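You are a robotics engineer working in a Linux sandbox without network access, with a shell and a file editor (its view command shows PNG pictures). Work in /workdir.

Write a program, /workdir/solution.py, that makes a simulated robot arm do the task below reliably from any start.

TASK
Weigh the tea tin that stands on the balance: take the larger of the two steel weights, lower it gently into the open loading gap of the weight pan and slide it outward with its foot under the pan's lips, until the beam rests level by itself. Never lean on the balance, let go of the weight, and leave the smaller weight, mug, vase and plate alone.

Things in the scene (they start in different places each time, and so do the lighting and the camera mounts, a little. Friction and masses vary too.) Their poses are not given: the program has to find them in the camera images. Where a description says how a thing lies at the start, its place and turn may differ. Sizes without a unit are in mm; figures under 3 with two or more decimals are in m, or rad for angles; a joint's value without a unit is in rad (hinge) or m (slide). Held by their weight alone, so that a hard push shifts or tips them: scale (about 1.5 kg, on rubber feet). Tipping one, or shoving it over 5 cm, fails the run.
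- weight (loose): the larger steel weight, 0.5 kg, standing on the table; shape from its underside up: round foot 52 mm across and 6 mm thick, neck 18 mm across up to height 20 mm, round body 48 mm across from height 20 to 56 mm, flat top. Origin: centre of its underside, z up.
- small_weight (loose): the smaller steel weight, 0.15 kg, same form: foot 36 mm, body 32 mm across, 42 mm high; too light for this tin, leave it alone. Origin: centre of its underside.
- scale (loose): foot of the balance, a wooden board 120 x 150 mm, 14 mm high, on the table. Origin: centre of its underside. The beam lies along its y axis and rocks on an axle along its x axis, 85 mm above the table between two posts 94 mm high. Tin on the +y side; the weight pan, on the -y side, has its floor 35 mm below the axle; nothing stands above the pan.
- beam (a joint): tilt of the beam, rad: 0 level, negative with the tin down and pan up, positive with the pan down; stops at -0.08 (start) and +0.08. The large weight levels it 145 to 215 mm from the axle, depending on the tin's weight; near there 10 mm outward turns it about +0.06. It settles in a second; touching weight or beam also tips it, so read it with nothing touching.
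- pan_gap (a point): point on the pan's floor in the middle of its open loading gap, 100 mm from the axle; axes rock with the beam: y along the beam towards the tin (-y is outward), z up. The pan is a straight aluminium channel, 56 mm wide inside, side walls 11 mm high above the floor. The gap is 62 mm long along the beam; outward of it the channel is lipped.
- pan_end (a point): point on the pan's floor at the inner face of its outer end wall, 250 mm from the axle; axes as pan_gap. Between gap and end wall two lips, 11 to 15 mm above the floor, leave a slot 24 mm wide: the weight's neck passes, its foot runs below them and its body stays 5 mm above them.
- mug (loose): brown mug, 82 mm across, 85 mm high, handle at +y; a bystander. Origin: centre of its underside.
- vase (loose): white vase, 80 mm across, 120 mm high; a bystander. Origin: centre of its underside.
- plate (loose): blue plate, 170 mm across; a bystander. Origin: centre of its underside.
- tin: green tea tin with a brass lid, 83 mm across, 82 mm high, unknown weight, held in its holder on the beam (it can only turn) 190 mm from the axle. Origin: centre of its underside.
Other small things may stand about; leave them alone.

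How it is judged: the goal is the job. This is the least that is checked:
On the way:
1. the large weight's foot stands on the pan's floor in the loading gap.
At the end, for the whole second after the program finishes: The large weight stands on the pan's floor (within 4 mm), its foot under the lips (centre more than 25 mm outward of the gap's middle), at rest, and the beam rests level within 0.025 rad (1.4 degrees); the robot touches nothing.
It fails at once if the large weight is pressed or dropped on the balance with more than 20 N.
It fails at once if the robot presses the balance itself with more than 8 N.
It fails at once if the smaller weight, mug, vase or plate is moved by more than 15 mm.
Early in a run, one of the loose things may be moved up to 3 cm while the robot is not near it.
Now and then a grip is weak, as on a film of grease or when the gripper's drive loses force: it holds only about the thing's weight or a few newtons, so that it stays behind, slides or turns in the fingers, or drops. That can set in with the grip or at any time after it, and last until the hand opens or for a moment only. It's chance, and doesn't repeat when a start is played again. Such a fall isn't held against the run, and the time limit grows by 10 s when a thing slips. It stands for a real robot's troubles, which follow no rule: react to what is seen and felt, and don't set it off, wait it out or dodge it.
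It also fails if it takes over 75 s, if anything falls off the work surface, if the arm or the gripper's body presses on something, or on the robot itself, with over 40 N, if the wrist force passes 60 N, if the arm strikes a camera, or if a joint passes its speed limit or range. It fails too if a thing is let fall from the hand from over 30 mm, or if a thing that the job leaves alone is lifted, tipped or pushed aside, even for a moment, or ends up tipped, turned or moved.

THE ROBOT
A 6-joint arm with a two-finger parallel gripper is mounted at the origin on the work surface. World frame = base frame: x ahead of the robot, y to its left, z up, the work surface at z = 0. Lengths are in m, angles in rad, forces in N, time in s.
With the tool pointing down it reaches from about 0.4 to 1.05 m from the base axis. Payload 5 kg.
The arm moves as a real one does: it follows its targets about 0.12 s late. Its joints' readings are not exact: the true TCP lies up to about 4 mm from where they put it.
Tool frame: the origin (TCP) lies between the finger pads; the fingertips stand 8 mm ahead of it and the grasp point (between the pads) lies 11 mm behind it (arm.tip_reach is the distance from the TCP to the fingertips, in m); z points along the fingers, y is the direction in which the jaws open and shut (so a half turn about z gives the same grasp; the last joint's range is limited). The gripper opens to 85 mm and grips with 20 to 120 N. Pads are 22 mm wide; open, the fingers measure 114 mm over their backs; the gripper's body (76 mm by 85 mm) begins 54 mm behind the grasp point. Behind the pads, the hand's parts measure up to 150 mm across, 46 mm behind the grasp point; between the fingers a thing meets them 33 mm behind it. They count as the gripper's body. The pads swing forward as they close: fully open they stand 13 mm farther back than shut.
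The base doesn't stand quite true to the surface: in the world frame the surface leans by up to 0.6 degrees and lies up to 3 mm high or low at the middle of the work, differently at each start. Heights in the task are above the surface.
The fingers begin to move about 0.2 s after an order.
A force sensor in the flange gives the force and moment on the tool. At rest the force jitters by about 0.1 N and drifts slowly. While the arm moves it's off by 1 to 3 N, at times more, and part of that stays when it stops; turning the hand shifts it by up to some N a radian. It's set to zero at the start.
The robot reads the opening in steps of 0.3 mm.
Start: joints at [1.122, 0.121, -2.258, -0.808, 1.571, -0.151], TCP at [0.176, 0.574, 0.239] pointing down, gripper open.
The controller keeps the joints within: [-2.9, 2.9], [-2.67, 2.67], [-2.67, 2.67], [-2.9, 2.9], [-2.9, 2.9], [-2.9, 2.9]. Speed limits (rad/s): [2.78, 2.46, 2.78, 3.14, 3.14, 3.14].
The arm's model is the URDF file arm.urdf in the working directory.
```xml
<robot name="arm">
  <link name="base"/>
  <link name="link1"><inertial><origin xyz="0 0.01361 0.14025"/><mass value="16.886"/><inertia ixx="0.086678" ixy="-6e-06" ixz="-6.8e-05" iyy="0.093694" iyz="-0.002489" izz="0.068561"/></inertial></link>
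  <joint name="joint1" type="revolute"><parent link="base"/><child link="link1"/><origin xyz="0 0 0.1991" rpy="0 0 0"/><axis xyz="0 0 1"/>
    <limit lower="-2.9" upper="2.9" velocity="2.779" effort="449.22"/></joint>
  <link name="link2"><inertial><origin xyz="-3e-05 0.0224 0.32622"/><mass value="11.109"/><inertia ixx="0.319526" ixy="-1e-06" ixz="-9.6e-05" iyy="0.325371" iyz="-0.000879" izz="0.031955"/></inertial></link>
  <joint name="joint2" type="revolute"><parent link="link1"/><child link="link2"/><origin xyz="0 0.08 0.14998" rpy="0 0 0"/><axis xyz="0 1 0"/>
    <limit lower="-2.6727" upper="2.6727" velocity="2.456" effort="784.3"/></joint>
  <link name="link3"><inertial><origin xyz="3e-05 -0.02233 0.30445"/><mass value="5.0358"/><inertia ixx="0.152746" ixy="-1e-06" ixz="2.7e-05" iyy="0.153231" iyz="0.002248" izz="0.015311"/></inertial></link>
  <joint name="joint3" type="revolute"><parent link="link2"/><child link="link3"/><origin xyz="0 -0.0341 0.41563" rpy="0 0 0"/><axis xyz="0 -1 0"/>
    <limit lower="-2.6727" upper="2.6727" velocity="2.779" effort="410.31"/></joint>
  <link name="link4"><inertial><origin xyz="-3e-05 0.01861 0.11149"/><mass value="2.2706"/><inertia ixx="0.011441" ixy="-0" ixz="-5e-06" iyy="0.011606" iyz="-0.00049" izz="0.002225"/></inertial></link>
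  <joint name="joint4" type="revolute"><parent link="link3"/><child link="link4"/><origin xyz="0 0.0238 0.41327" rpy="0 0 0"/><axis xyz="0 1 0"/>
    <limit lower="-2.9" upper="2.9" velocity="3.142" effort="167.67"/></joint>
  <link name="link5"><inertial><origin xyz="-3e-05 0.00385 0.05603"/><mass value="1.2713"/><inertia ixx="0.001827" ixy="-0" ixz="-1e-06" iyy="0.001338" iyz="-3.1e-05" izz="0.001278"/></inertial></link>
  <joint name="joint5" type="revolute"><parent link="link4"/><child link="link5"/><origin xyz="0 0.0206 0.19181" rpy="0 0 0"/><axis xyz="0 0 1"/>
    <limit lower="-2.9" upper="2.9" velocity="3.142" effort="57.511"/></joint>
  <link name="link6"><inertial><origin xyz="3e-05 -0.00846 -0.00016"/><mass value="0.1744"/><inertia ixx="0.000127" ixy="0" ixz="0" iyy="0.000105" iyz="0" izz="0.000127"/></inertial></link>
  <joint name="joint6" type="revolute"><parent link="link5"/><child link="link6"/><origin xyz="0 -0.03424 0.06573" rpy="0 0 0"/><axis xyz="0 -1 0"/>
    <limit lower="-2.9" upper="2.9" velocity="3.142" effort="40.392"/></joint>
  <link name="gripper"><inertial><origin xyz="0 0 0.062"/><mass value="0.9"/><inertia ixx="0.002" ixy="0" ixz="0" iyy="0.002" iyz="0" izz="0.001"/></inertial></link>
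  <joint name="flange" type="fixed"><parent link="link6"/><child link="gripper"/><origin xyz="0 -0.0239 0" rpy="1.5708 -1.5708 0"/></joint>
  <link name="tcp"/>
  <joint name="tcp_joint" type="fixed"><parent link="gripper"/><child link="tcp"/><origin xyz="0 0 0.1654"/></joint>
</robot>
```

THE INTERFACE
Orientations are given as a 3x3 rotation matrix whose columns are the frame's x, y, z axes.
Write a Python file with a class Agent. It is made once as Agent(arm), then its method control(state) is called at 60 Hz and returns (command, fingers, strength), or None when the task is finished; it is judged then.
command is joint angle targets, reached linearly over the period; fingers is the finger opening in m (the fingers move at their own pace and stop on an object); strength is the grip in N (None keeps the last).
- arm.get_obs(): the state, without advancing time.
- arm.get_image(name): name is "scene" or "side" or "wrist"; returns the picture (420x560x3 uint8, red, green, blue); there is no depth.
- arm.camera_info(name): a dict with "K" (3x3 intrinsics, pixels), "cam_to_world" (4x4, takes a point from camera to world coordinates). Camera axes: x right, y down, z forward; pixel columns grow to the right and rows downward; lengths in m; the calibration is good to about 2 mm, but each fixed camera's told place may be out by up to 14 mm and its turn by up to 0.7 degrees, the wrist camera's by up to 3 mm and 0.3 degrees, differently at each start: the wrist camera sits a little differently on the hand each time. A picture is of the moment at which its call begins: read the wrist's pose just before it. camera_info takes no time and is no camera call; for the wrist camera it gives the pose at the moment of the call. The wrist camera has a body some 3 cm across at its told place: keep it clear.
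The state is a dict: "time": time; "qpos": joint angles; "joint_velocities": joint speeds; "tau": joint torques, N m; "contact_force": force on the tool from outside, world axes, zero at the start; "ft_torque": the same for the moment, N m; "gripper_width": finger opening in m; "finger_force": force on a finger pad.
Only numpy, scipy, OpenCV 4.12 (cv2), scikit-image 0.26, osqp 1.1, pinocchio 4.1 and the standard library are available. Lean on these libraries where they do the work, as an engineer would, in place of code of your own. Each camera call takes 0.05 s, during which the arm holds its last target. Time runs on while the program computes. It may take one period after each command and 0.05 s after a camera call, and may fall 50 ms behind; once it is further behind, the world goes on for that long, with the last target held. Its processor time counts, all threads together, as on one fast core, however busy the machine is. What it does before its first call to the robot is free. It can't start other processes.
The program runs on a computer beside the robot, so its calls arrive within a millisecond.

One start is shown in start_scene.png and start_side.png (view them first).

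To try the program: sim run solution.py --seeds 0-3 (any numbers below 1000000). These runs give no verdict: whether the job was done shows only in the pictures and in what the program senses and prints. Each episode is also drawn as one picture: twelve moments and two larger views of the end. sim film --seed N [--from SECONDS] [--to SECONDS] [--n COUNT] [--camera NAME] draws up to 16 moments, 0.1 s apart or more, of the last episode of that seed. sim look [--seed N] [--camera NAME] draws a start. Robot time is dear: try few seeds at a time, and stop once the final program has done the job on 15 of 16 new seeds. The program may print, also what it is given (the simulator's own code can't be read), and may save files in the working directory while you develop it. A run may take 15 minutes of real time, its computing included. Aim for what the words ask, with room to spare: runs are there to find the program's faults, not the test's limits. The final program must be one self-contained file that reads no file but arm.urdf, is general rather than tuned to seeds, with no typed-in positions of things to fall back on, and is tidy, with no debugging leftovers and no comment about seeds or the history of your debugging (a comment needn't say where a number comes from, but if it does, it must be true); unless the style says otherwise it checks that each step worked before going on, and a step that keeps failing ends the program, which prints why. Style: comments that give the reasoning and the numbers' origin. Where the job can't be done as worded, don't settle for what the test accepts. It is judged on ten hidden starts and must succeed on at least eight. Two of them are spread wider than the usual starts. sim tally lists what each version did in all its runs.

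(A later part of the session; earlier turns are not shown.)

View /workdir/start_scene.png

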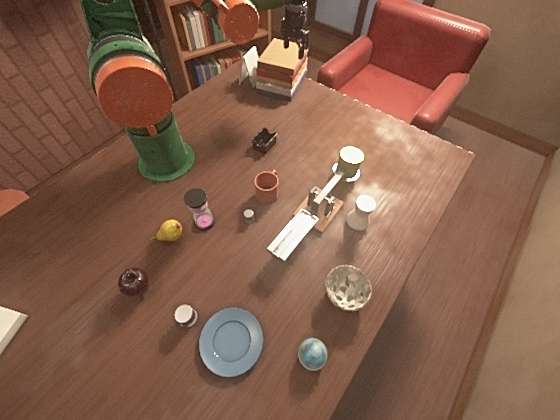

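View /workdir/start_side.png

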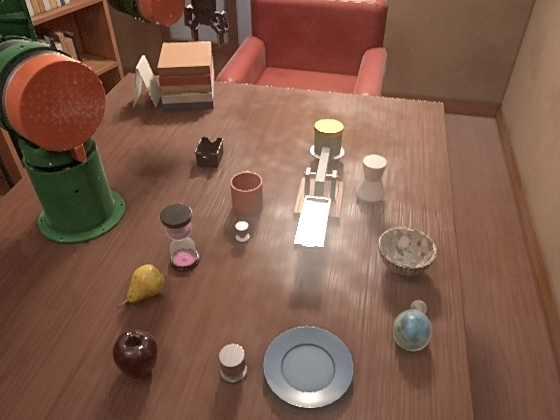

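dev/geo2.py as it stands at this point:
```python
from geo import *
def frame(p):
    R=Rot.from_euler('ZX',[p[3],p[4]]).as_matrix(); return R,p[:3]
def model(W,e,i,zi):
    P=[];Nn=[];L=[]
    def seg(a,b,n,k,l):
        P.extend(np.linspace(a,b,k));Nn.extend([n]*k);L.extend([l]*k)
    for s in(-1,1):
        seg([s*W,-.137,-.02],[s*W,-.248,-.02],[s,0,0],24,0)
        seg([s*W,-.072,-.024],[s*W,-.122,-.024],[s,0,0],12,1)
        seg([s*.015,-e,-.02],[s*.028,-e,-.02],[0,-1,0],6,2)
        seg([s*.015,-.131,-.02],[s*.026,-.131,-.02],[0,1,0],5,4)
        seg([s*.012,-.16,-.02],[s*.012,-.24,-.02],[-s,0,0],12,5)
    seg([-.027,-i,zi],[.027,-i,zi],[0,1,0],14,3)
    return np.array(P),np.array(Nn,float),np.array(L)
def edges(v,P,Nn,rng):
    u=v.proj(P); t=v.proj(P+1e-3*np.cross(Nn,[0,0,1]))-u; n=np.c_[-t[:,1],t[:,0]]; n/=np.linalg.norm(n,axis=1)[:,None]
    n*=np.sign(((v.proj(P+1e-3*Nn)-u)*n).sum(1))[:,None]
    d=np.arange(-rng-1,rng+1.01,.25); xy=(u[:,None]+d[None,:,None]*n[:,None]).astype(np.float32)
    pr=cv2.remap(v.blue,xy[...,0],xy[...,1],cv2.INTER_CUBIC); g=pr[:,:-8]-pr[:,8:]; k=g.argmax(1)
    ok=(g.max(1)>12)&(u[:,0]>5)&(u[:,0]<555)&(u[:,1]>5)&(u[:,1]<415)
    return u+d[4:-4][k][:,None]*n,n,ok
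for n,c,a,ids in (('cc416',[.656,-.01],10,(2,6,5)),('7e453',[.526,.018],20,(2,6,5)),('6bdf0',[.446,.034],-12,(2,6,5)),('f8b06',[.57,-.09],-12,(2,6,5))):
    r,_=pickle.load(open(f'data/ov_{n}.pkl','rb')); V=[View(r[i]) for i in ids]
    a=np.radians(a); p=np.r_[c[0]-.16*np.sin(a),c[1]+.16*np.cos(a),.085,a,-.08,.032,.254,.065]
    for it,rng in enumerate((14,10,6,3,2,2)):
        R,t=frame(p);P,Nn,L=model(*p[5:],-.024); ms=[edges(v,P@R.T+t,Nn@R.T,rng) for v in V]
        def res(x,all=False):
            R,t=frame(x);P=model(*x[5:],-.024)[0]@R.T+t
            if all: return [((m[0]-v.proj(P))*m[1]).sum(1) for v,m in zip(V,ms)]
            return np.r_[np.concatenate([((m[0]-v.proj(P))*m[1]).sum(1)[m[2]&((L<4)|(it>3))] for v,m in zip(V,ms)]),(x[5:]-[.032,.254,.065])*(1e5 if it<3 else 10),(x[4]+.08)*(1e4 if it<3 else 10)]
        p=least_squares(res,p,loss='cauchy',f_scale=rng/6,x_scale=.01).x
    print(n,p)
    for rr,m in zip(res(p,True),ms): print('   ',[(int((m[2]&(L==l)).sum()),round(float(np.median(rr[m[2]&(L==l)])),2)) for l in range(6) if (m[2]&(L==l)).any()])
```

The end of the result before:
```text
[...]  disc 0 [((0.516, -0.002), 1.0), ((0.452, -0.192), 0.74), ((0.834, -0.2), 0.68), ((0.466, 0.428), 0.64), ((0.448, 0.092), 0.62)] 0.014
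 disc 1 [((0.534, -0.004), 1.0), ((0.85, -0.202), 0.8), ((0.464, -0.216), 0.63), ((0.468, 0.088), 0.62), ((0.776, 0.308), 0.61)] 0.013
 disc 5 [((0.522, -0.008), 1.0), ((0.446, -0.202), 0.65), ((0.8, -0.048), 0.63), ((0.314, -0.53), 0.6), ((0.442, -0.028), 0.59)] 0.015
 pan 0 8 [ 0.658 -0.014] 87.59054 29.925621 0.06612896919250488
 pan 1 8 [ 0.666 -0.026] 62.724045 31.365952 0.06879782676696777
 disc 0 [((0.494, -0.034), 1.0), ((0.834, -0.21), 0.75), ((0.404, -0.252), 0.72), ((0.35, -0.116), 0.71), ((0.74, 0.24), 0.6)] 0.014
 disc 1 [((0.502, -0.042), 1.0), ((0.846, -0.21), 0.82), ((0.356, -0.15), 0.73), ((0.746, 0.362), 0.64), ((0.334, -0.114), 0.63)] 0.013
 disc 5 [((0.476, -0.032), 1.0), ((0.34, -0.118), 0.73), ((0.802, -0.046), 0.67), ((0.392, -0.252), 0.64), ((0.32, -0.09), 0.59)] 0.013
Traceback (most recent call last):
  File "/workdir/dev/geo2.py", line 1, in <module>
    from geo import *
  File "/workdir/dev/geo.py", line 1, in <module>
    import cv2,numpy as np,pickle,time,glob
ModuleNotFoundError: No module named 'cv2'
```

```bash
cd /workdir; python3 dev/geo2.py
```

```text
cc416 [ 0.625   0.2014  0.0798  0.1395 -0.0746  0.0323  0.3078  0.1174]
    [(48, -0.02), (11, 0.21), (3, 0.01), (14, 0.06), (9, 0.16), (16, -0.14)]
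    [(48, 0.09), (13, 0.86), (12, 0.01), (14, 0.02), (6, -0.04), (16, -0.76)]
    [(46, -0.7), (12, 0.05), (5, -2.24)]
7e453 [ 0.4761  0.1797  0.0841  0.3215 -0.0729  0.0328  0.2553  0.0662]
    [(12, 0.2), (14, 0.0)]
    [(12, -0.17), (3, 0.04)]
    [(11, 0.01), (12, 0.04), (4, -0.63)]
6bdf0 [ 0.4555  0.1126  0.0903 -0.1104 -0.0691  0.032   0.1722 -0.0176]
    [(36, -0.06), (24, 0.1), (12, 0.09), (14, -0.0), (17, -0.08)]
    [(18, -0.05), (24, 0.14), (6, -0.15), (8, -0.05), (11, -0.44)]
    [(29, 1.35), (12, 1.28), (7, 0.0), (9, 1.51)]
f8b06 [ 0.5932  0.0716  0.0863 -0.1347 -0.139   0.0321  0.2625  0.066 ]
    [(18, -0.13), (24, 0.03), (14, 0.38), (10, 0.04), (5, 0.02)]
    [(17, 0.11), (23, 0.81), (14, -0.51), (1, 0.06), (8, 1.38)]
    [(48, -0.62), (24, 0.55), (12, 0.01), (14, -0.32), (3, -3.15), (19, 1.38)]
```

```bash
cd /workdir; sed -i 's/(1e5 if it<3 else 10)/1e5/; s/(1e4 if it<3 else 10)/(1e4 if it<3 else 100)/' dev/geo2.py; cat >> dev/geo2.py <<'E'
    R,t=frame(p);P=model(*p[5:],-.024)[0]@R.T+t; v=V[1]; im=cv2.resize(v.im,None,fx=3,fy=3,interpolation=cv2.INTER_CUBIC)
    for u in v.proj(P): cv2.circle(im,tuple(np.rint(u*3+1).astype(int).tolist()),2,(255,0,0),-1)
    x=int(np.clip(v.proj(P)[:,0].mean()*3-280,0,1680-560)); globals().setdefault('out',[]).append(im[:,x:x+560])
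cv2.imwrite('m.png',np.hstack(out)[...,::-1])
E
python3 dev/geo2.py; python3 -c "
import pickle,numpy as np
np.set_printoptions(precision=4,suppress=True,linewidth=170)
r,l=pickle.load(open('data/ov_cc416.pkl','rb'))
for s in l[::12]: print(round(s['time'],2),s['qpos']-s['cmd'],s['contact_force'].round(2),s['ft_torque'].round(3))
"
```

View /workdir/m.png

```text
cc416 [ 0.6324  0.1484  0.0871  0.1385 -0.0645  0.032   0.254   0.065 ]
    [(47, 0.48), (24, 0.49), (3, -0.01), (14, 0.24), (10, 0.75), (24, 0.12)]
    [(48, 0.24), (24, 0.36), (12, 0.19), (14, -0.3), (10, 0.24), (24, 0.36)]
    [(48, -1.26), (18, -1.14), (12, 0.35), (1, 0.73), (13, -1.98)]
7e453 [ 0.4721  0.176   0.0851  0.3273 -0.1009  0.032   0.254   0.065 ]
    [(48, 0.11), (24, 0.12), (12, -0.82), (14, 0.29), (10, -0.46), (24, 0.38)]
    [(48, -0.26), (24, 0.37), (12, -0.09), (3, -0.47), (9, -1.22), (24, 0.37)]
    [(48, -0.04), (4, -1.0), (12, 2.0), (7, -1.49), (24, 0.72)]
6bdf0 [ 0.464   0.1937  0.0868 -0.1087 -0.0741  0.032   0.254   0.065 ]
    [(48, 0.1), (24, 0.23), (12, -0.04), (14, -0.01), (10, 0.22), (24, 0.88)]
    [(30, -0.03), (21, 0.44), (6, -0.02), (8, -0.8), (9, -0.58), (19, -0.55)]
    [(39, 1.97), (7, 1.9), (12, 2.0)]
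f8b06 [ 0.5919  0.0695  0.0913 -0.1322 -0.0627  0.032   0.254   0.065 ]
    [(16, 0.26), (24, 0.28), (14, 0.35), (10, 1.04), (4, -0.01)]
    [(18, 1.66), (24, 0.05), (14, -0.38), (10, 0.42), (6, 0.09)]
    [(48, 0.53), (24, 0.74), (12, 0.13), (14, -0.02), (2, 0.2), (18, 1.01)]
0.0 [0. 0. 0. 0. 0. 0.] [0. 0. 0.] [-0.006  0.001  0.005]
0.3 [ 0.0164  0.0231 -0.0019 -0.0237 -0.     -0.0145] [-1.14  0.96 -1.21] [ 0.027  0.045 -0.002]
0.5 [ 0.0511  0.0665 -0.0178 -0.0715 -0.     -0.0436] [-2.45 -1.69 -0.74] [0.025 0.047 0.006]
0.7 [ 0.0535  0.0449 -0.0336 -0.0766 -0.     -0.0474] [0.75 1.07 0.2 ] [-0.005 -0.009 -0.   ]
0.9 [ 0.0187  0.0038 -0.0161 -0.0313 -0.     -0.0206] [ 1.56  0.94 -0.29] [-0.058 -0.049 -0.007]
1.1 [ 0.0008 -0.0025  0.0004 -0.0028  0.     -0.0039] [ 0.18 -0.35 -0.64] [-0.012  0.021 -0.003]
1.3 [ 0.0309  0.0254  0.0165 -0.0034  0.     -0.0306] [-0.56  0.14 -0.46] [0.058 0.046 0.005]
1.5 [ 0.0753  0.0457  0.0311 -0.009   0.     -0.0723] [-1.69  0.76 -2.32] [ 0.07   0.041 -0.001]
1.7 [ 0.1163  0.0369  0.0237 -0.0107 -0.     -0.1002] [1.28 0.23 2.72] [ 0.038  0.027 -0.008]
1.9 [ 0.1259 -0.0052 -0.0029 -0.0006 -0.     -0.1093] [ 0.52 -3.08 -3.57] [-0.012  0.004 -0.005]
2.1 [ 0.0957 -0.0395 -0.0278  0.0103 -0.     -0.1   ] [-2.44 -2.29  0.88] [-0.06  -0.004 -0.01 ]
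2.3 [ 0.0494 -0.0325 -0.027   0.0084  0.     -0.0665] [ 2.62 -3.41 -0.38] [-0.076 -0.034 -0.01 ]
2.5 [ 0.0112 -0.0073 -0.011   0.0034  0.0001 -0.0217] [-0.45 -3.77 -0.56] [-0.09  -0.03  -0.009]
2.7 [ 0.0023 -0.0015 -0.0036  0.0009  0.     -0.0088] [-0.81 -1.63 -1.15] [-0.009  0.015 -0.011]
2.9 [ 0.0221 -0.021  -0.015   0.003   0.     -0.0783] [-2.08 -1.   -1.59] [ 0.03   0.034 -0.004]
3.1 [ 0.0286 -0.0296 -0.0221  0.0035 -0.     -0.116 ] [-4.07 -1.85 -0.94] [-0.02   0.022 -0.01 ]
3.3 [ 0.0127 -0.0126 -0.0105  0.0015 -0.     -0.0566] [-0.34 -2.6  -0.55] [-0.056 -0.007 -0.013]
3.5 [ 0.0017 -0.0006 -0.0009  0.0003  0.     -0.0045] [-1.37 -1.98 -0.23] [-0.023  0.015 -0.005]
3.7 [ 0.0017 -0.0018 -0.0009  0.0001 -0.     -0.0003] [-1.56 -1.69 -0.48] [-0.014  0.023 -0.001]
4.05 [ 0.0041 -0.      0.0008 -0.0001 -0.      0.0039] [-1.55 -1.49 -0.18] [-0.003  0.012 -0.013]
4.25 [ 0.0521  0.0158  0.0146 -0.0022  0.      0.0481] [-0.29 -0.76 -0.25] [ 0.086 -0.015 -0.004]
4.45 [ 0.0961  0.0067  0.006  -0.0019 -0.      0.0913] [-2.49 -0.64  1.03] [ 0.048  0.01  -0.011]
4.65 [ 0.0795 -0.0201 -0.0154  0.0013 -0.      0.081 ] [-0.89 -2.03  0.75] [-0.061  0.025 -0.013]
4.85 [ 0.0231 -0.0119 -0.0102  0.0011 -0.      0.0311] [-1.98 -1.75 -2.71] [-0.124  0.04  -0.023]
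5.05 [-0.0018  0.0014 -0.0007  0.0002 -0.      0.0027] [-1.19 -2.18 -0.83] [-0.046  0.023  0.003]
5.25 [ 0.0024 -0.0013 -0.0007  0.      0.      0.0004] [-1.22 -1.82 -0.39] [-0.01   0.022 -0.005]
5.5 [ 0.0002 -0.0017  0.001   0.0019 -0.     -0.0019] [-1.41 -1.78 -0.81] [-0.021  0.008  0.002]
5.7 [-0.0297 -0.0047  0.0272  0.0254 -0.     -0.0271] [-2.1  -2.01  1.55] [-0.104  0.022 -0.008]
5.9 [-0.0631 -0.0229  0.0397  0.0581  0.     -0.06  ] [-3.92 -1.82  0.08] [-0.073  0.033 -0.008]
6.1 [-0.0744 -0.0521  0.0257  0.0727  0.     -0.0735] [-0.68 -3.36  0.23] [-0.028  0.012 -0.018]
6.3 [-0.0518 -0.0497  0.0032  0.0536  0.     -0.055 ] [-2.3  -0.36 -0.28] [ 0.025 -0.004 -0.011]
6.5 [-0.0134 -0.0121 -0.0028  0.0177  0.     -0.0195] [-1.51 -0.97 -0.44] [ 0.057 -0.01  -0.01 ]
6.7 [ 0.0001  0.0011 -0.0025  0.0014 -0.     -0.0017] [-1.56 -1.16 -0.55] [-0.014  0.019 -0.001]
6.9 [-0.0015 -0.005  -0.0002  0.0001  0.     -0.0002] [-1.3  -1.93 -0.66] [-0.016  0.005 -0.013]
```

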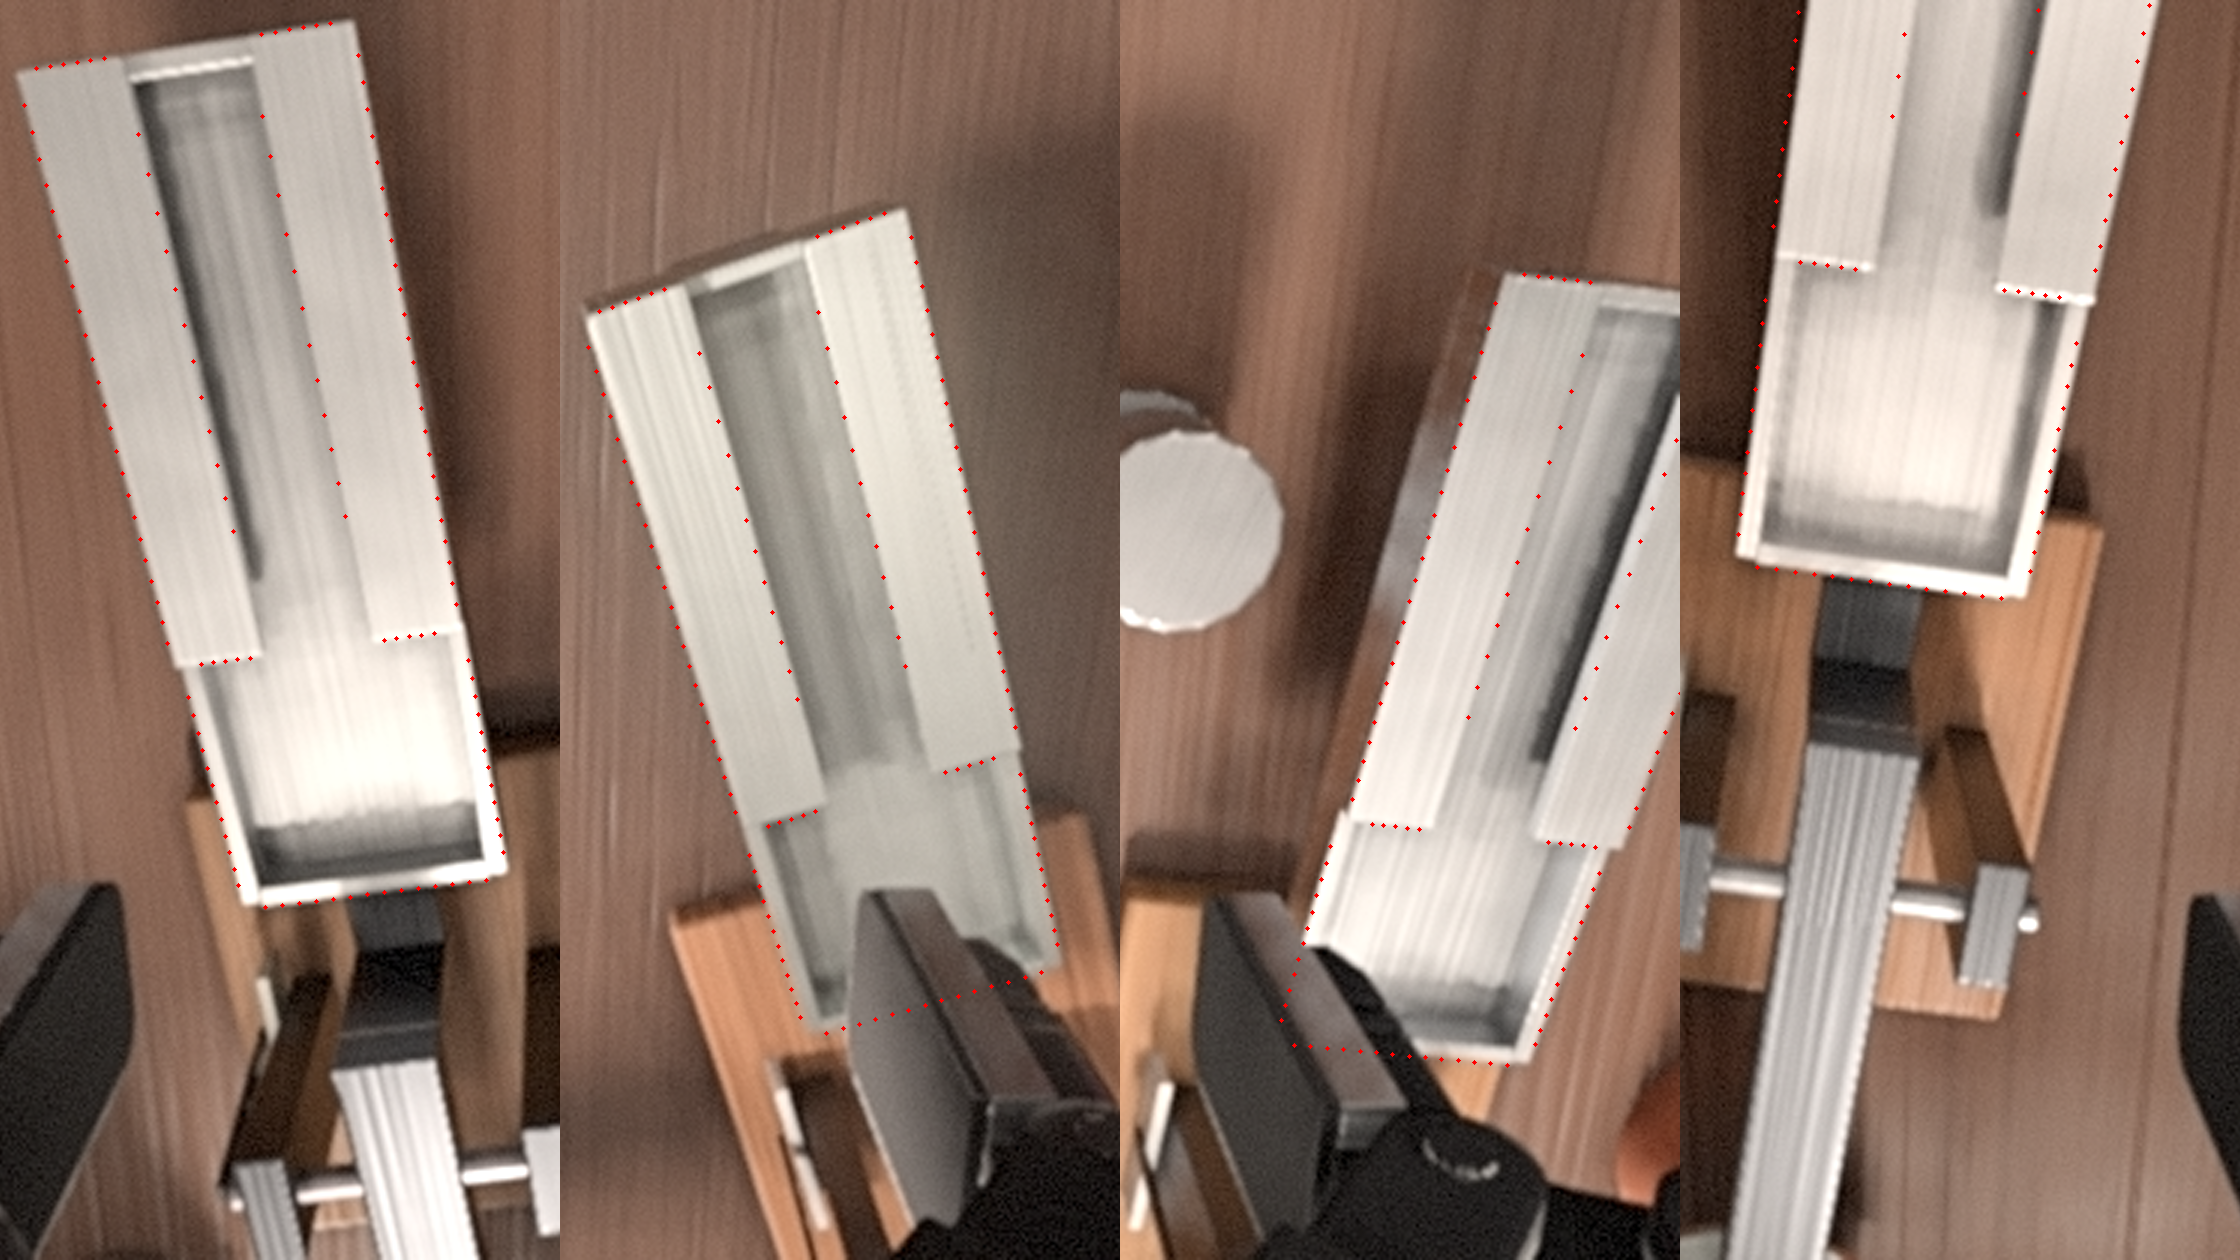

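```bash
cd /workdir; python3 -c "
import pickle,numpy as np,cv2,sys
sys.path.insert(0,'dev')
np.set_printoptions(precision=4,suppress=True,linewidth=170)
r,l=pickle.load(open('data/ov_cc416.pkl','rb'))
for s in l[-36::2]: print(round(s['time'],2),s['qpos']-s['cmd'],s['contact_force'].round(2))
for x in r:
  if x['cam']=='wrist': print((np.linalg.inv(x['tcp'])@x['T'])[:3].ravel())
o=[]
for n,i in (('f8b06',6),('f8b06',5),('6bdf0',6),('cc416',5)):
  r,l=pickle.load(open(f'data/ov_{n}.pkl','rb')); g=r[i]['im'][...,0].astype(np.float32); g=cv2.blur(g,(1,5)); g=g-cv2.blur(g,(9,1))
  o.append(cv2.resize(np.clip(128+g*20,0,255).astype(np.uint8),None,fx=3,fy=.7))
cv2.imwrite('m.png',np.vstack(o))
"
```

View /workdir/m.png

```text
6.42 [-0.0291 -0.029  -0.0022  0.0325  0.     -0.0344] [-0.15 -0.13 -1.8 ]
6.45 [-0.0225 -0.0221 -0.0026  0.0264  0.     -0.0283] [-0.55 -1.61 -1.04]
6.48 [-0.0163 -0.0153 -0.0028  0.0205 -0.     -0.0223] [-1.01 -1.14 -0.03]
6.52 [-0.0107 -0.0091 -0.0029  0.0152 -0.     -0.0169] [-2.   -1.28 -1.37]
6.55 [-0.0061 -0.004  -0.003   0.0107 -0.     -0.0121] [-1.6  -0.65 -1.38]
6.58 [-0.0027 -0.0002 -0.003   0.007  -0.     -0.008 ] [-1.39 -0.63 -0.48]
6.62 [-0.0007  0.0019 -0.003   0.0044  0.     -0.0051] [-0.89 -0.85 -0.45]
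6.65 [ 0.0002  0.0023 -0.0029  0.0028  0.     -0.0032] [-1.14 -0.86 -0.94]
6.68 [ 0.0001  0.0016 -0.0026  0.0018  0.     -0.0021] [-1.64 -1.24 -0.66]
6.72 [-0.0001  0.0004 -0.0023  0.0012  0.     -0.0014] [-1.42 -1.49 -0.71]
6.75 [-0.0004 -0.0011 -0.0018  0.0008 -0.     -0.0009] [-0.66 -1.17 -0.02]
6.78 [-0.0008 -0.0026 -0.0014  0.0005 -0.     -0.0006] [-0.64 -1.75 -0.58]
6.82 [-0.0011 -0.0038 -0.0008  0.0003  0.     -0.0004] [-1.44 -2.14 -0.19]
6.85 [-0.0013 -0.0046 -0.0006  0.0002 -0.     -0.0004] [-1.65 -1.83 -0.62]
6.88 [-0.0014 -0.005  -0.0003  0.0001  0.     -0.0002] [-1.4  -1.95 -0.54]
6.92 [-0.0015 -0.0049 -0.0002  0.0001 -0.     -0.0002] [-1.22 -1.83 -0.66]
6.95 [-0.0014 -0.0048 -0.0002  0.0001 -0.     -0.0002] [-1.57 -1.55 -0.71]
6.98 [-0.0015 -0.0045 -0.0002  0.0001  0.0001 -0.0001] [-1.32 -1.5  -0.49]
[ 0.0007 -0.9506 -0.3105  0.0797  1.      0.0005  0.0007  0.0028 -0.0005 -0.3105  0.9506 -0.1355]
[ 0.0007 -0.9506 -0.3105  0.0797  1.      0.0005  0.0009  0.0028 -0.0007 -0.3105  0.9506 -0.1354]
[ 0.0007 -0.9506 -0.3105  0.0797  1.      0.0005  0.0008  0.0028 -0.0006 -0.3105  0.9506 -0.1354]
```

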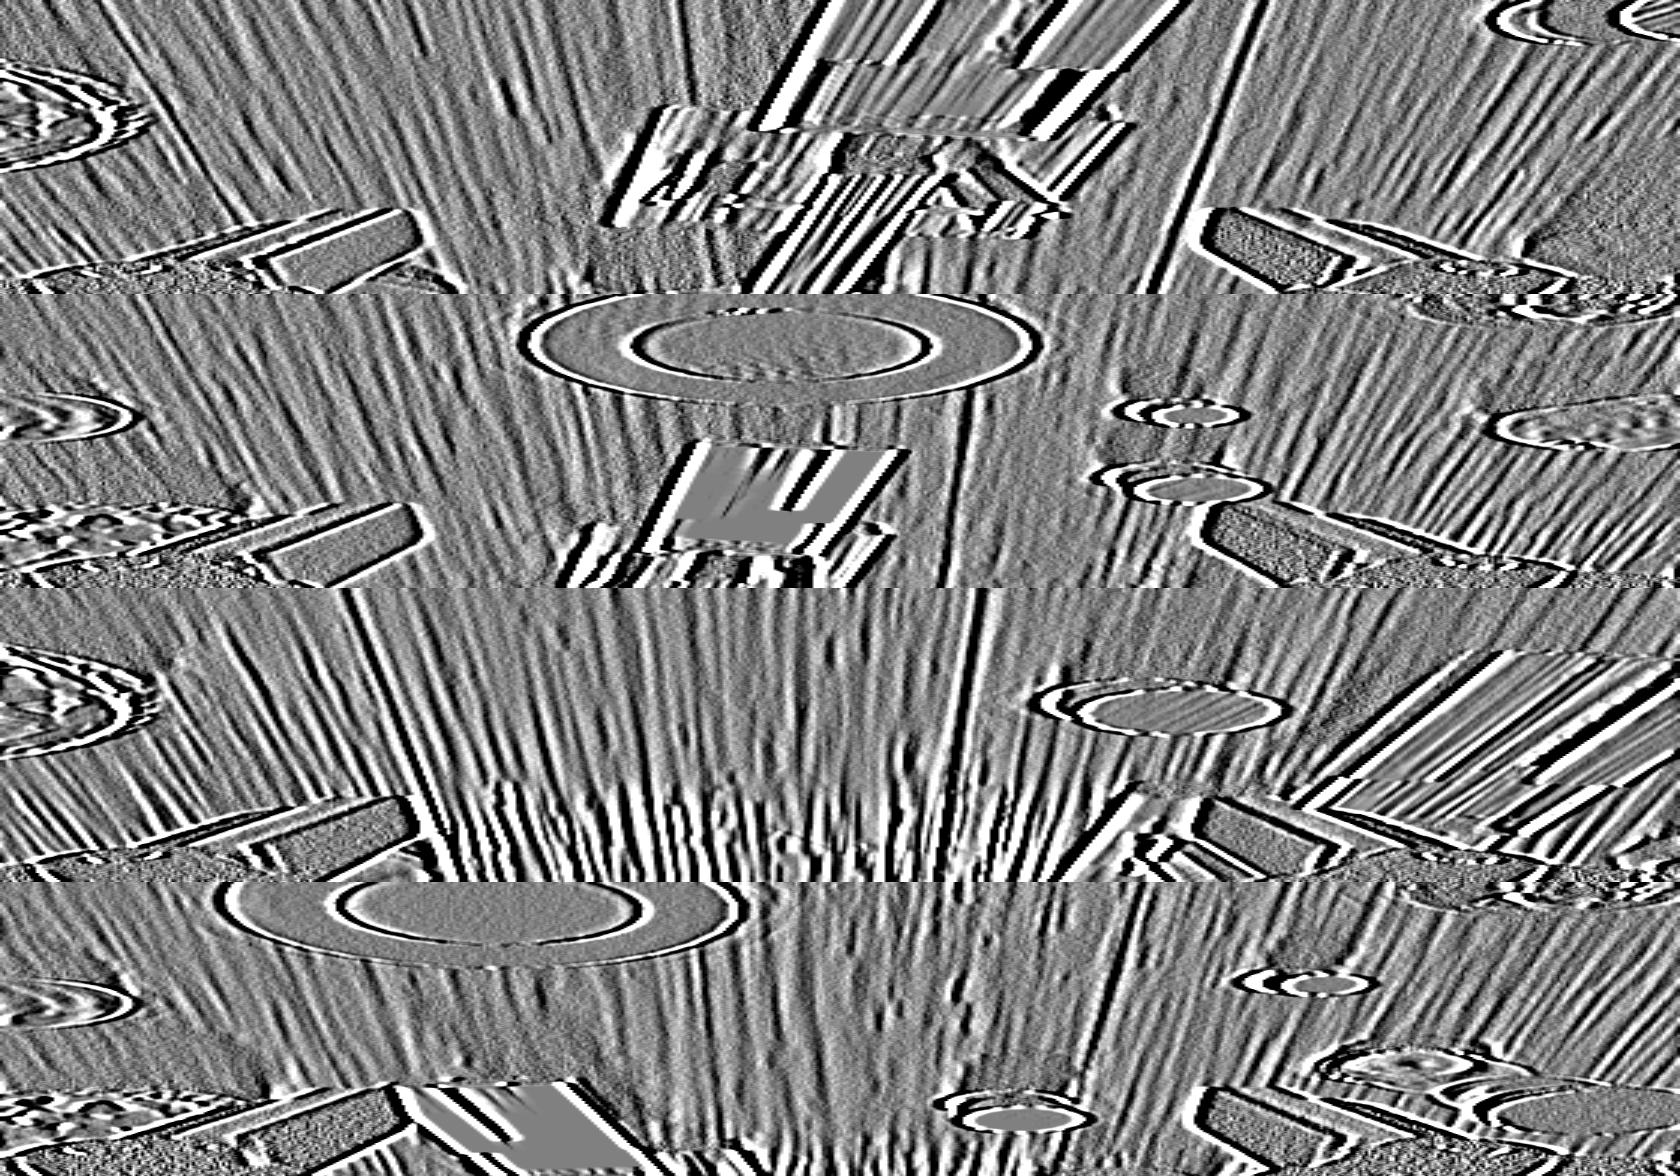

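```bash
cd /workdir; cat dev/base.py - > dev/c2.py <<'E'
class Agent(Base):
    name='id'
    def run(s):
        s.snap('scene')
        a=0.1385; ax=np.array([.6324,.1484,0]); out=np.array([np.sin(a),-np.cos(a),0]); lat=np.array([np.cos(a),np.sin(a),0]); R=down(a-np.pi/2); Z=np.array([0,0,1.])
        yield from s.move([0.3,0.5,0.3],down(0.8),0.8)
        P=ax+.17*out+.2*Z
        yield from s.move(P+.1*Z,R,2.2)
        yield from s.move(P,R,.8)
        for i in range(4):
            yield from s.wait(.35); s.snap('wrist','t%d'%i)
        for d in (lat,-lat,out,-out,Z,-Z):
            yield from s.move(P+.012*d,R,.4); yield from s.move(P,R,.6); yield from s.wait(.6); s.snap('wrist','b')
        P=ax+.10*out+.14*Z
        yield from s.move(P,R,1); yield from s.wait(.8); s.snap('wrist','low')
        yield from s.move(P-.035*Z,R,1.5); yield from s.wait(.8); s.snap('wrist','low')
        yield from s.move(P-.035*Z+.03*out,R,1.); yield from s.wait(.3)
        yield from s.move(P-.035*Z+.10*out+.02*Z,R,2.); yield from s.wait(1.); s.snap('wrist','low')
        yield from s.move(P,R,1.)
        s.w=.048; yield from s.wait(1.); s.snap('wrist','fing')
        s.w=.085; yield from s.wait(1.)
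E
sim run dev/c2.py --seeds 3
cat > dev/pl.py <<'E'
import numpy as np,cv2
def plot(t,series,name,W=1600,H=220):
    out=[]
    for lab,Y,lim in series:
        im=np.full((H,W,3),255,np.uint8); Y=np.array(Y).reshape(len(t),-1); lo,hi=lim or (Y.min(),Y.max())
        X=(t-t[0])/(t[-1]-t[0])*(W-1); y=lambda v:(hi-np.clip(v,lo,hi))/(hi-lo)*(H-1)
        for s in range(int(t[0])+1,int(t[-1])+1):
            x=int((s-t[0])/(t[-1]-t[0])*W); cv2.line(im,(x,0),(x,H),(230,)*3); cv2.putText(im,str(s),(x,H-3),0,.35,(0,0,0))
        for v in np.linspace(lo,hi,9): cv2.line(im,(0,int(y(v))),(W,int(y(v))),(215,)*3); cv2.putText(im,'%.3g'%v,(0,int(y(v))),0,.35,(0,0,0))
        for k in range(Y.shape[1]): cv2.polylines(im,[np.c_[X,y(Y[:,k])].astype(np.int32)],False,[(0,0,255),(0,160,0),(255,0,0),(0,0,0),(200,0,200),(0,180,220)][k])
        cv2.putText(im,lab,(60,14),0,.5,(0,0,0)); im[-1]=0; out.append(im)
    cv2.imwrite(name,np.vstack(out))
E
cat > dev/a2.py <<'E'
import pickle,numpy as np,pinocchio as pin
from pl import plot
r,l=pickle.load(open('data/id_cc416.pkl','rb'))
m=pin.buildModelFromUrdf('arm.urdf');d=m.createData();f=m.getFrameId('tcp')
def fk(q): pin.framesForwardKinematics(m,d,q); return d.oMf[f].translation.copy()
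t=np.array([s['time'] for s in l]);Q=np.array([s['qpos'] for s in l]);C=np.array([s['cmd'] for s in l])
Cd=np.array([np.interp(t-.11,t,c) for c in C.T]).T
P=np.array([fk(q) for q in Q]);Pd=np.array([fk(q) for q in Cd])
plot(t,[('pos',Pd-Pd[-1],(-.12,.12)),('err mm',(P-Pd)*1e3,(-4,4)),('qerr mrad',(Q-Cd)*1e3,(-4,4)),('F',[s['contact_force'] for s in l],(-4,4)),('w',[s['gripper_width'] for s in l],None)],'m.png')
E
python3 dev/a2.py
```

View /workdir/m.png

```text
seed 3: ran (28.25 s)
  peaks (forces smoothed over 0.04 s; joint_speed as a share of its limit): {'wrist_N': 1.65, 'joint_speed': 0.36}
  printed:
    data/id_cc416.pkl
seed 3 drawn, picture: /workdir/pics/film_6_3.png
1 run
```

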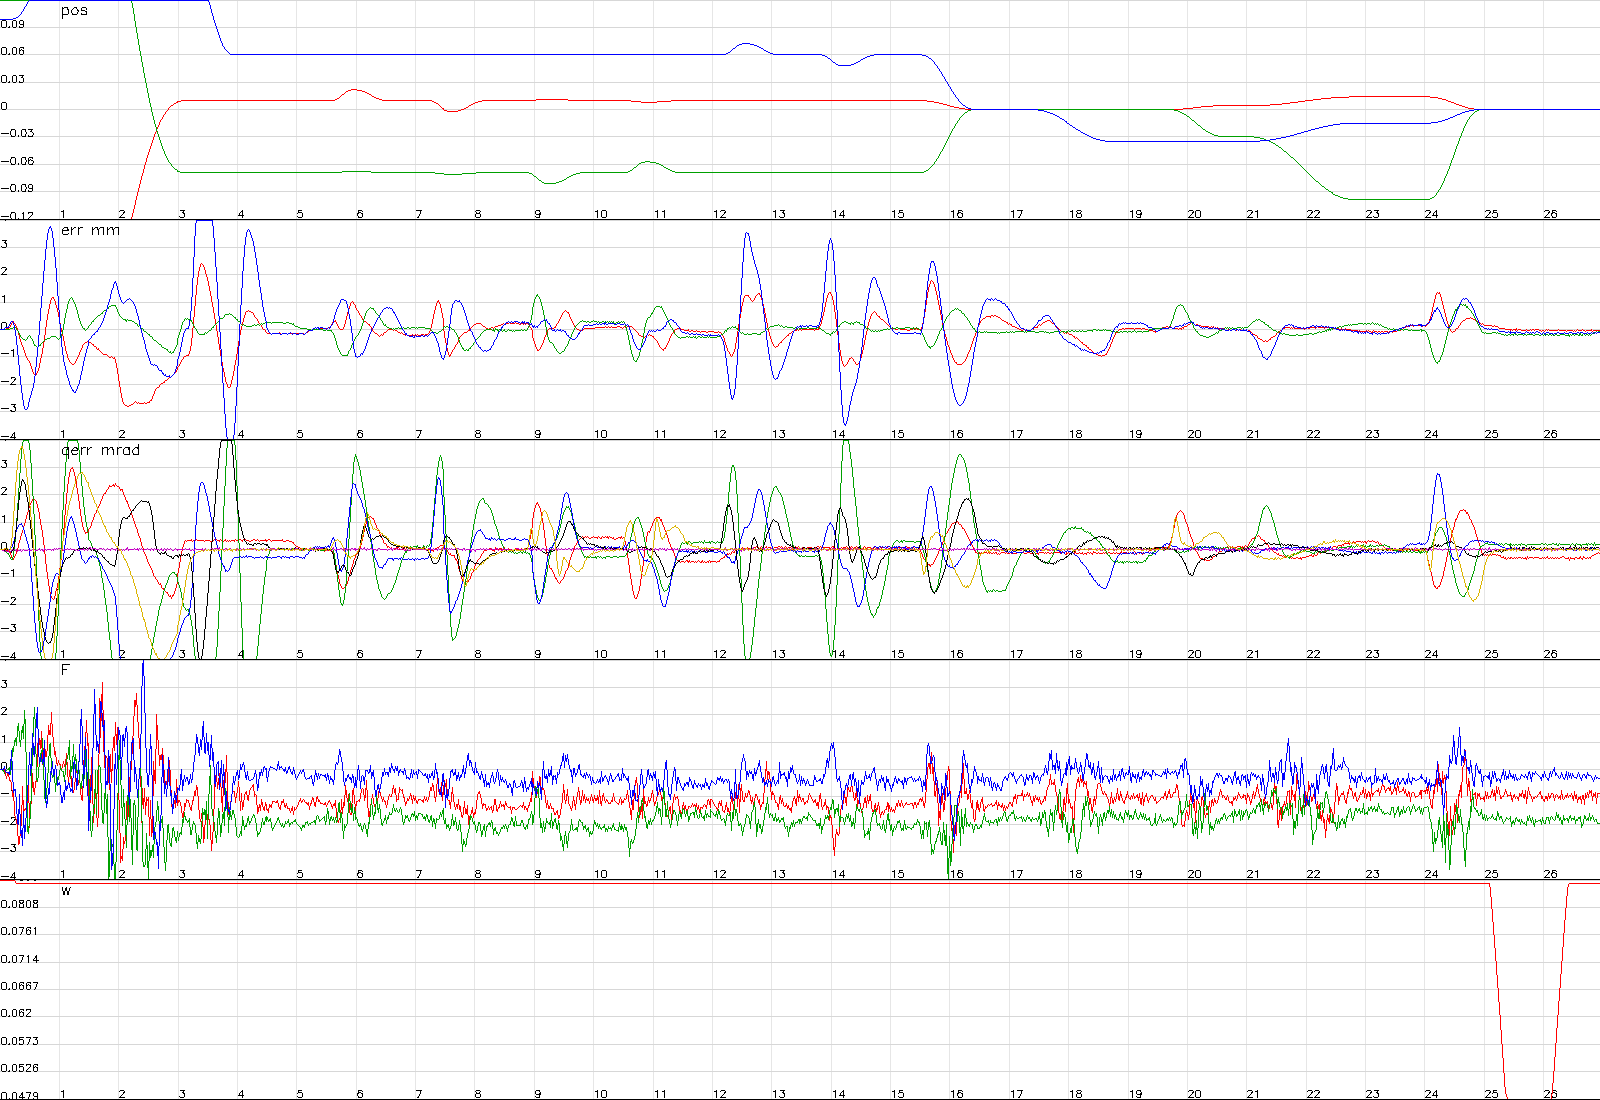

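```bash
cd /workdir; sed -n '1,/return u+d/p' dev/geo2.py > dev/geo3.py; cat >> dev/geo3.py <<'E'
r,_=pickle.load(open('data/id_cc416.pkl','rb'))
P0,N0,L=model(.032,.254,.065,-.024)
for free in (0,1):
  for x in r[1:]:
    v=View(x); p=np.array([.6324,.1484,.0871,.1385,-.08])
    for rng in (8,4,2,2):
        R,t=frame(p); m=edges(v,P0@R.T+t,N0@R.T,rng)
        def res(x):
            R,t=frame(x); return np.r_[((m[0]-v.proj(P0@R.T+t))*m[1]).sum(1)[m[2]&(L<5)],(x[4]+.08)*(1 if free else 1e4)]
        p=least_squares(res,p,loss='cauchy',f_scale=rng/6,x_scale=.01).x
    R,t=frame(p); rr=((m[0]-v.proj(P0@R.T+t))*m[1]).sum(1)
    print(x['tag'],(R@[0,-.1,-.035]+t)*1e3,p[3:],[(int((m[2]&(L==l)).sum()),round(float(np.median(rr[m[2]&(L==l)])),2)) for l in range(6) if (m[2]&(L==l)).any()])
cv2.imwrite('m.png',np.vstack([np.hstack([r[i]['im'] for i in k]) for k in ((4,11,12),(13,14,14))])[...,::-1])
E
python3 dev/geo3.py
```

View /workdir/m.png

```text
t0 [646.545   47.5852  58.0766] [ 0.138 -0.08 ] [(48, -0.24), (24, 0.37), (12, 0.03), (14, 0.22), (10, -0.03), (24, -0.52)]
t1 [646.585   47.5108  58.0314] [ 0.1375 -0.08  ] [(48, -0.24), (24, 0.37), (12, 0.01), (14, 0.25), (7, -0.02), (24, -0.5)]
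t2 [646.5819  47.5613  57.9648] [ 0.1376 -0.08  ] [(48, -0.22), (24, 0.39), (12, 0.04), (14, 0.17), (9, 0.03), (24, -0.52)]
t3 [646.5958  47.4933  58.1486] [ 0.1377 -0.08  ] [(48, -0.25), (24, 0.25), (12, 0.03), (14, 0.22), (10, -0.02), (24, -0.51)]
b [646.6103  47.5516  58.042 ] [ 0.1371 -0.08  ] [(48, -0.24), (24, 0.38), (12, 0.04), (14, 0.24), (10, -0.01), (24, -0.5)]
b [646.5694  47.4997  58.0801] [ 0.138 -0.08 ] [(48, -0.22), (24, 0.37), (12, 0.03), (14, 0.27), (10, 0.02), (24, -0.52)]
b [646.6213  47.5637  58.1077] [ 0.137 -0.08 ] [(48, -0.23), (24, 0.43), (12, 0.02), (14, 0.32), (8, -0.67), (24, -0.51)]
b [646.5669  47.5267  57.9545] [ 0.1377 -0.08  ] [(48, -0.22), (24, 0.38), (12, -0.01), (14, 0.33), (9, -0.92), (24, -0.52)]
b [646.5616  47.53    57.9707] [ 0.1377 -0.08  ] [(48, -0.23), (24, 0.49), (12, 0.07), (14, 0.27), (9, 0.03), (24, -0.52)]
b [646.5961  47.5441  58.0392] [ 0.1372 -0.08  ] [(48, -0.24), (24, 0.28), (12, 0.04), (14, 0.25), (10, 0.0), (24, -0.48)]
low [645.8779  47.5809  57.126 ] [ 0.1359 -0.08  ] [(27, -0.26), (24, 0.33), (14, 0.24), (9, -0.06), (12, -0.75)]
low [645.7819  47.4335  57.1932] [ 0.1367 -0.08  ] [(26, -0.47), (24, 0.22), (14, 0.48), (9, -0.15), (10, -0.89)]
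low [646.559   47.6013  56.9442] [ 0.1368 -0.08  ] [(48, -0.02), (10, 0.49), (12, -0.03), (8, 0.2), (24, -0.96)]
fing [645.8742  47.5091  57.3857] [ 0.1363 -0.08  ] [(26, -0.35), (24, 0.26), (14, 0.29), (10, -0.08), (12, -0.62)]
t0 [646.565   47.7603  58.0279] [ 0.1369 -0.0715] [(48, -0.01), (24, 0.37), (12, 0.02), (14, -0.25), (10, 0.11), (24, -0.51)]
t1 [646.5702  47.6879  57.9849] [ 0.1369 -0.0714] [(48, -0.02), (24, 0.38), (12, -0.01), (14, -0.22), (7, 0.27), (24, -0.52)]
t2 [646.5889  47.7726  58.0157] [ 0.1366 -0.0702] [(48, 0.01), (24, 0.39), (12, 0.02), (14, -0.33), (9, 0.03), (24, -0.52)]
t3 [646.587   47.7164  58.1711] [ 0.1367 -0.0696] [(48, -0.03), (24, 0.39), (12, -0.02), (14, -0.43), (10, 0.16), (24, -0.62)]
b [646.5915  47.7484  58.1639] [ 0.1367 -0.0702] [(48, -0.01), (24, 0.25), (12, -0.05), (14, -0.25), (10, 0.03), (24, -0.52)]
b [646.5984  47.7946  58.4904] [ 0.1365 -0.0661] [(48, -0.01), (24, 0.25), (12, 0.0), (14, -0.86), (10, -0.04), (24, -0.51)]
b [646.5656  47.722   57.8294] [ 0.1372 -0.0687] [(48, 0.01), (24, 0.38), (12, -0.01), (14, 0.04), (8, -0.23), (24, -0.51)]
b [646.5412  47.7519  57.8311] [ 0.1373 -0.0681] [(48, 0.0), (24, 0.38), (12, -0.09), (14, 0.03), (9, -0.75), (24, -0.53)]
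b [646.5715  47.7514  58.1393] [ 0.1369 -0.0701] [(48, -0.0), (24, 0.48), (12, -0.01), (14, -0.4), (9, -0.06), (24, -0.51)]
b [646.5734  47.7931  58.1414] [ 0.1368 -0.0697] [(48, -0.02), (24, 0.39), (12, 0.0), (14, -0.36), (10, 0.1), (24, -0.52)]
low [645.8553  47.6097  57.2502] [ 0.136  -0.0712] [(26, -0.14), (24, 0.27), (14, -0.04), (9, 0.07), (12, -0.77)]
low [645.7791  47.589   57.2258] [ 0.1355 -0.0698] [(26, -0.15), (24, 0.23), (14, -0.05), (9, -0.02), (10, -0.88)]
low [646.5751  47.8179  57.2882] [ 0.1363 -0.0738] [(48, 0.01), (10, 0.26), (12, -0.13), (8, -0.22), (24, -0.99)]
fing [645.8575  47.6455  57.3839] [ 0.1361 -0.0696] [(27, -0.01), (24, 0.25), (14, -0.15), (10, 0.01), (12, -0.63)]
```

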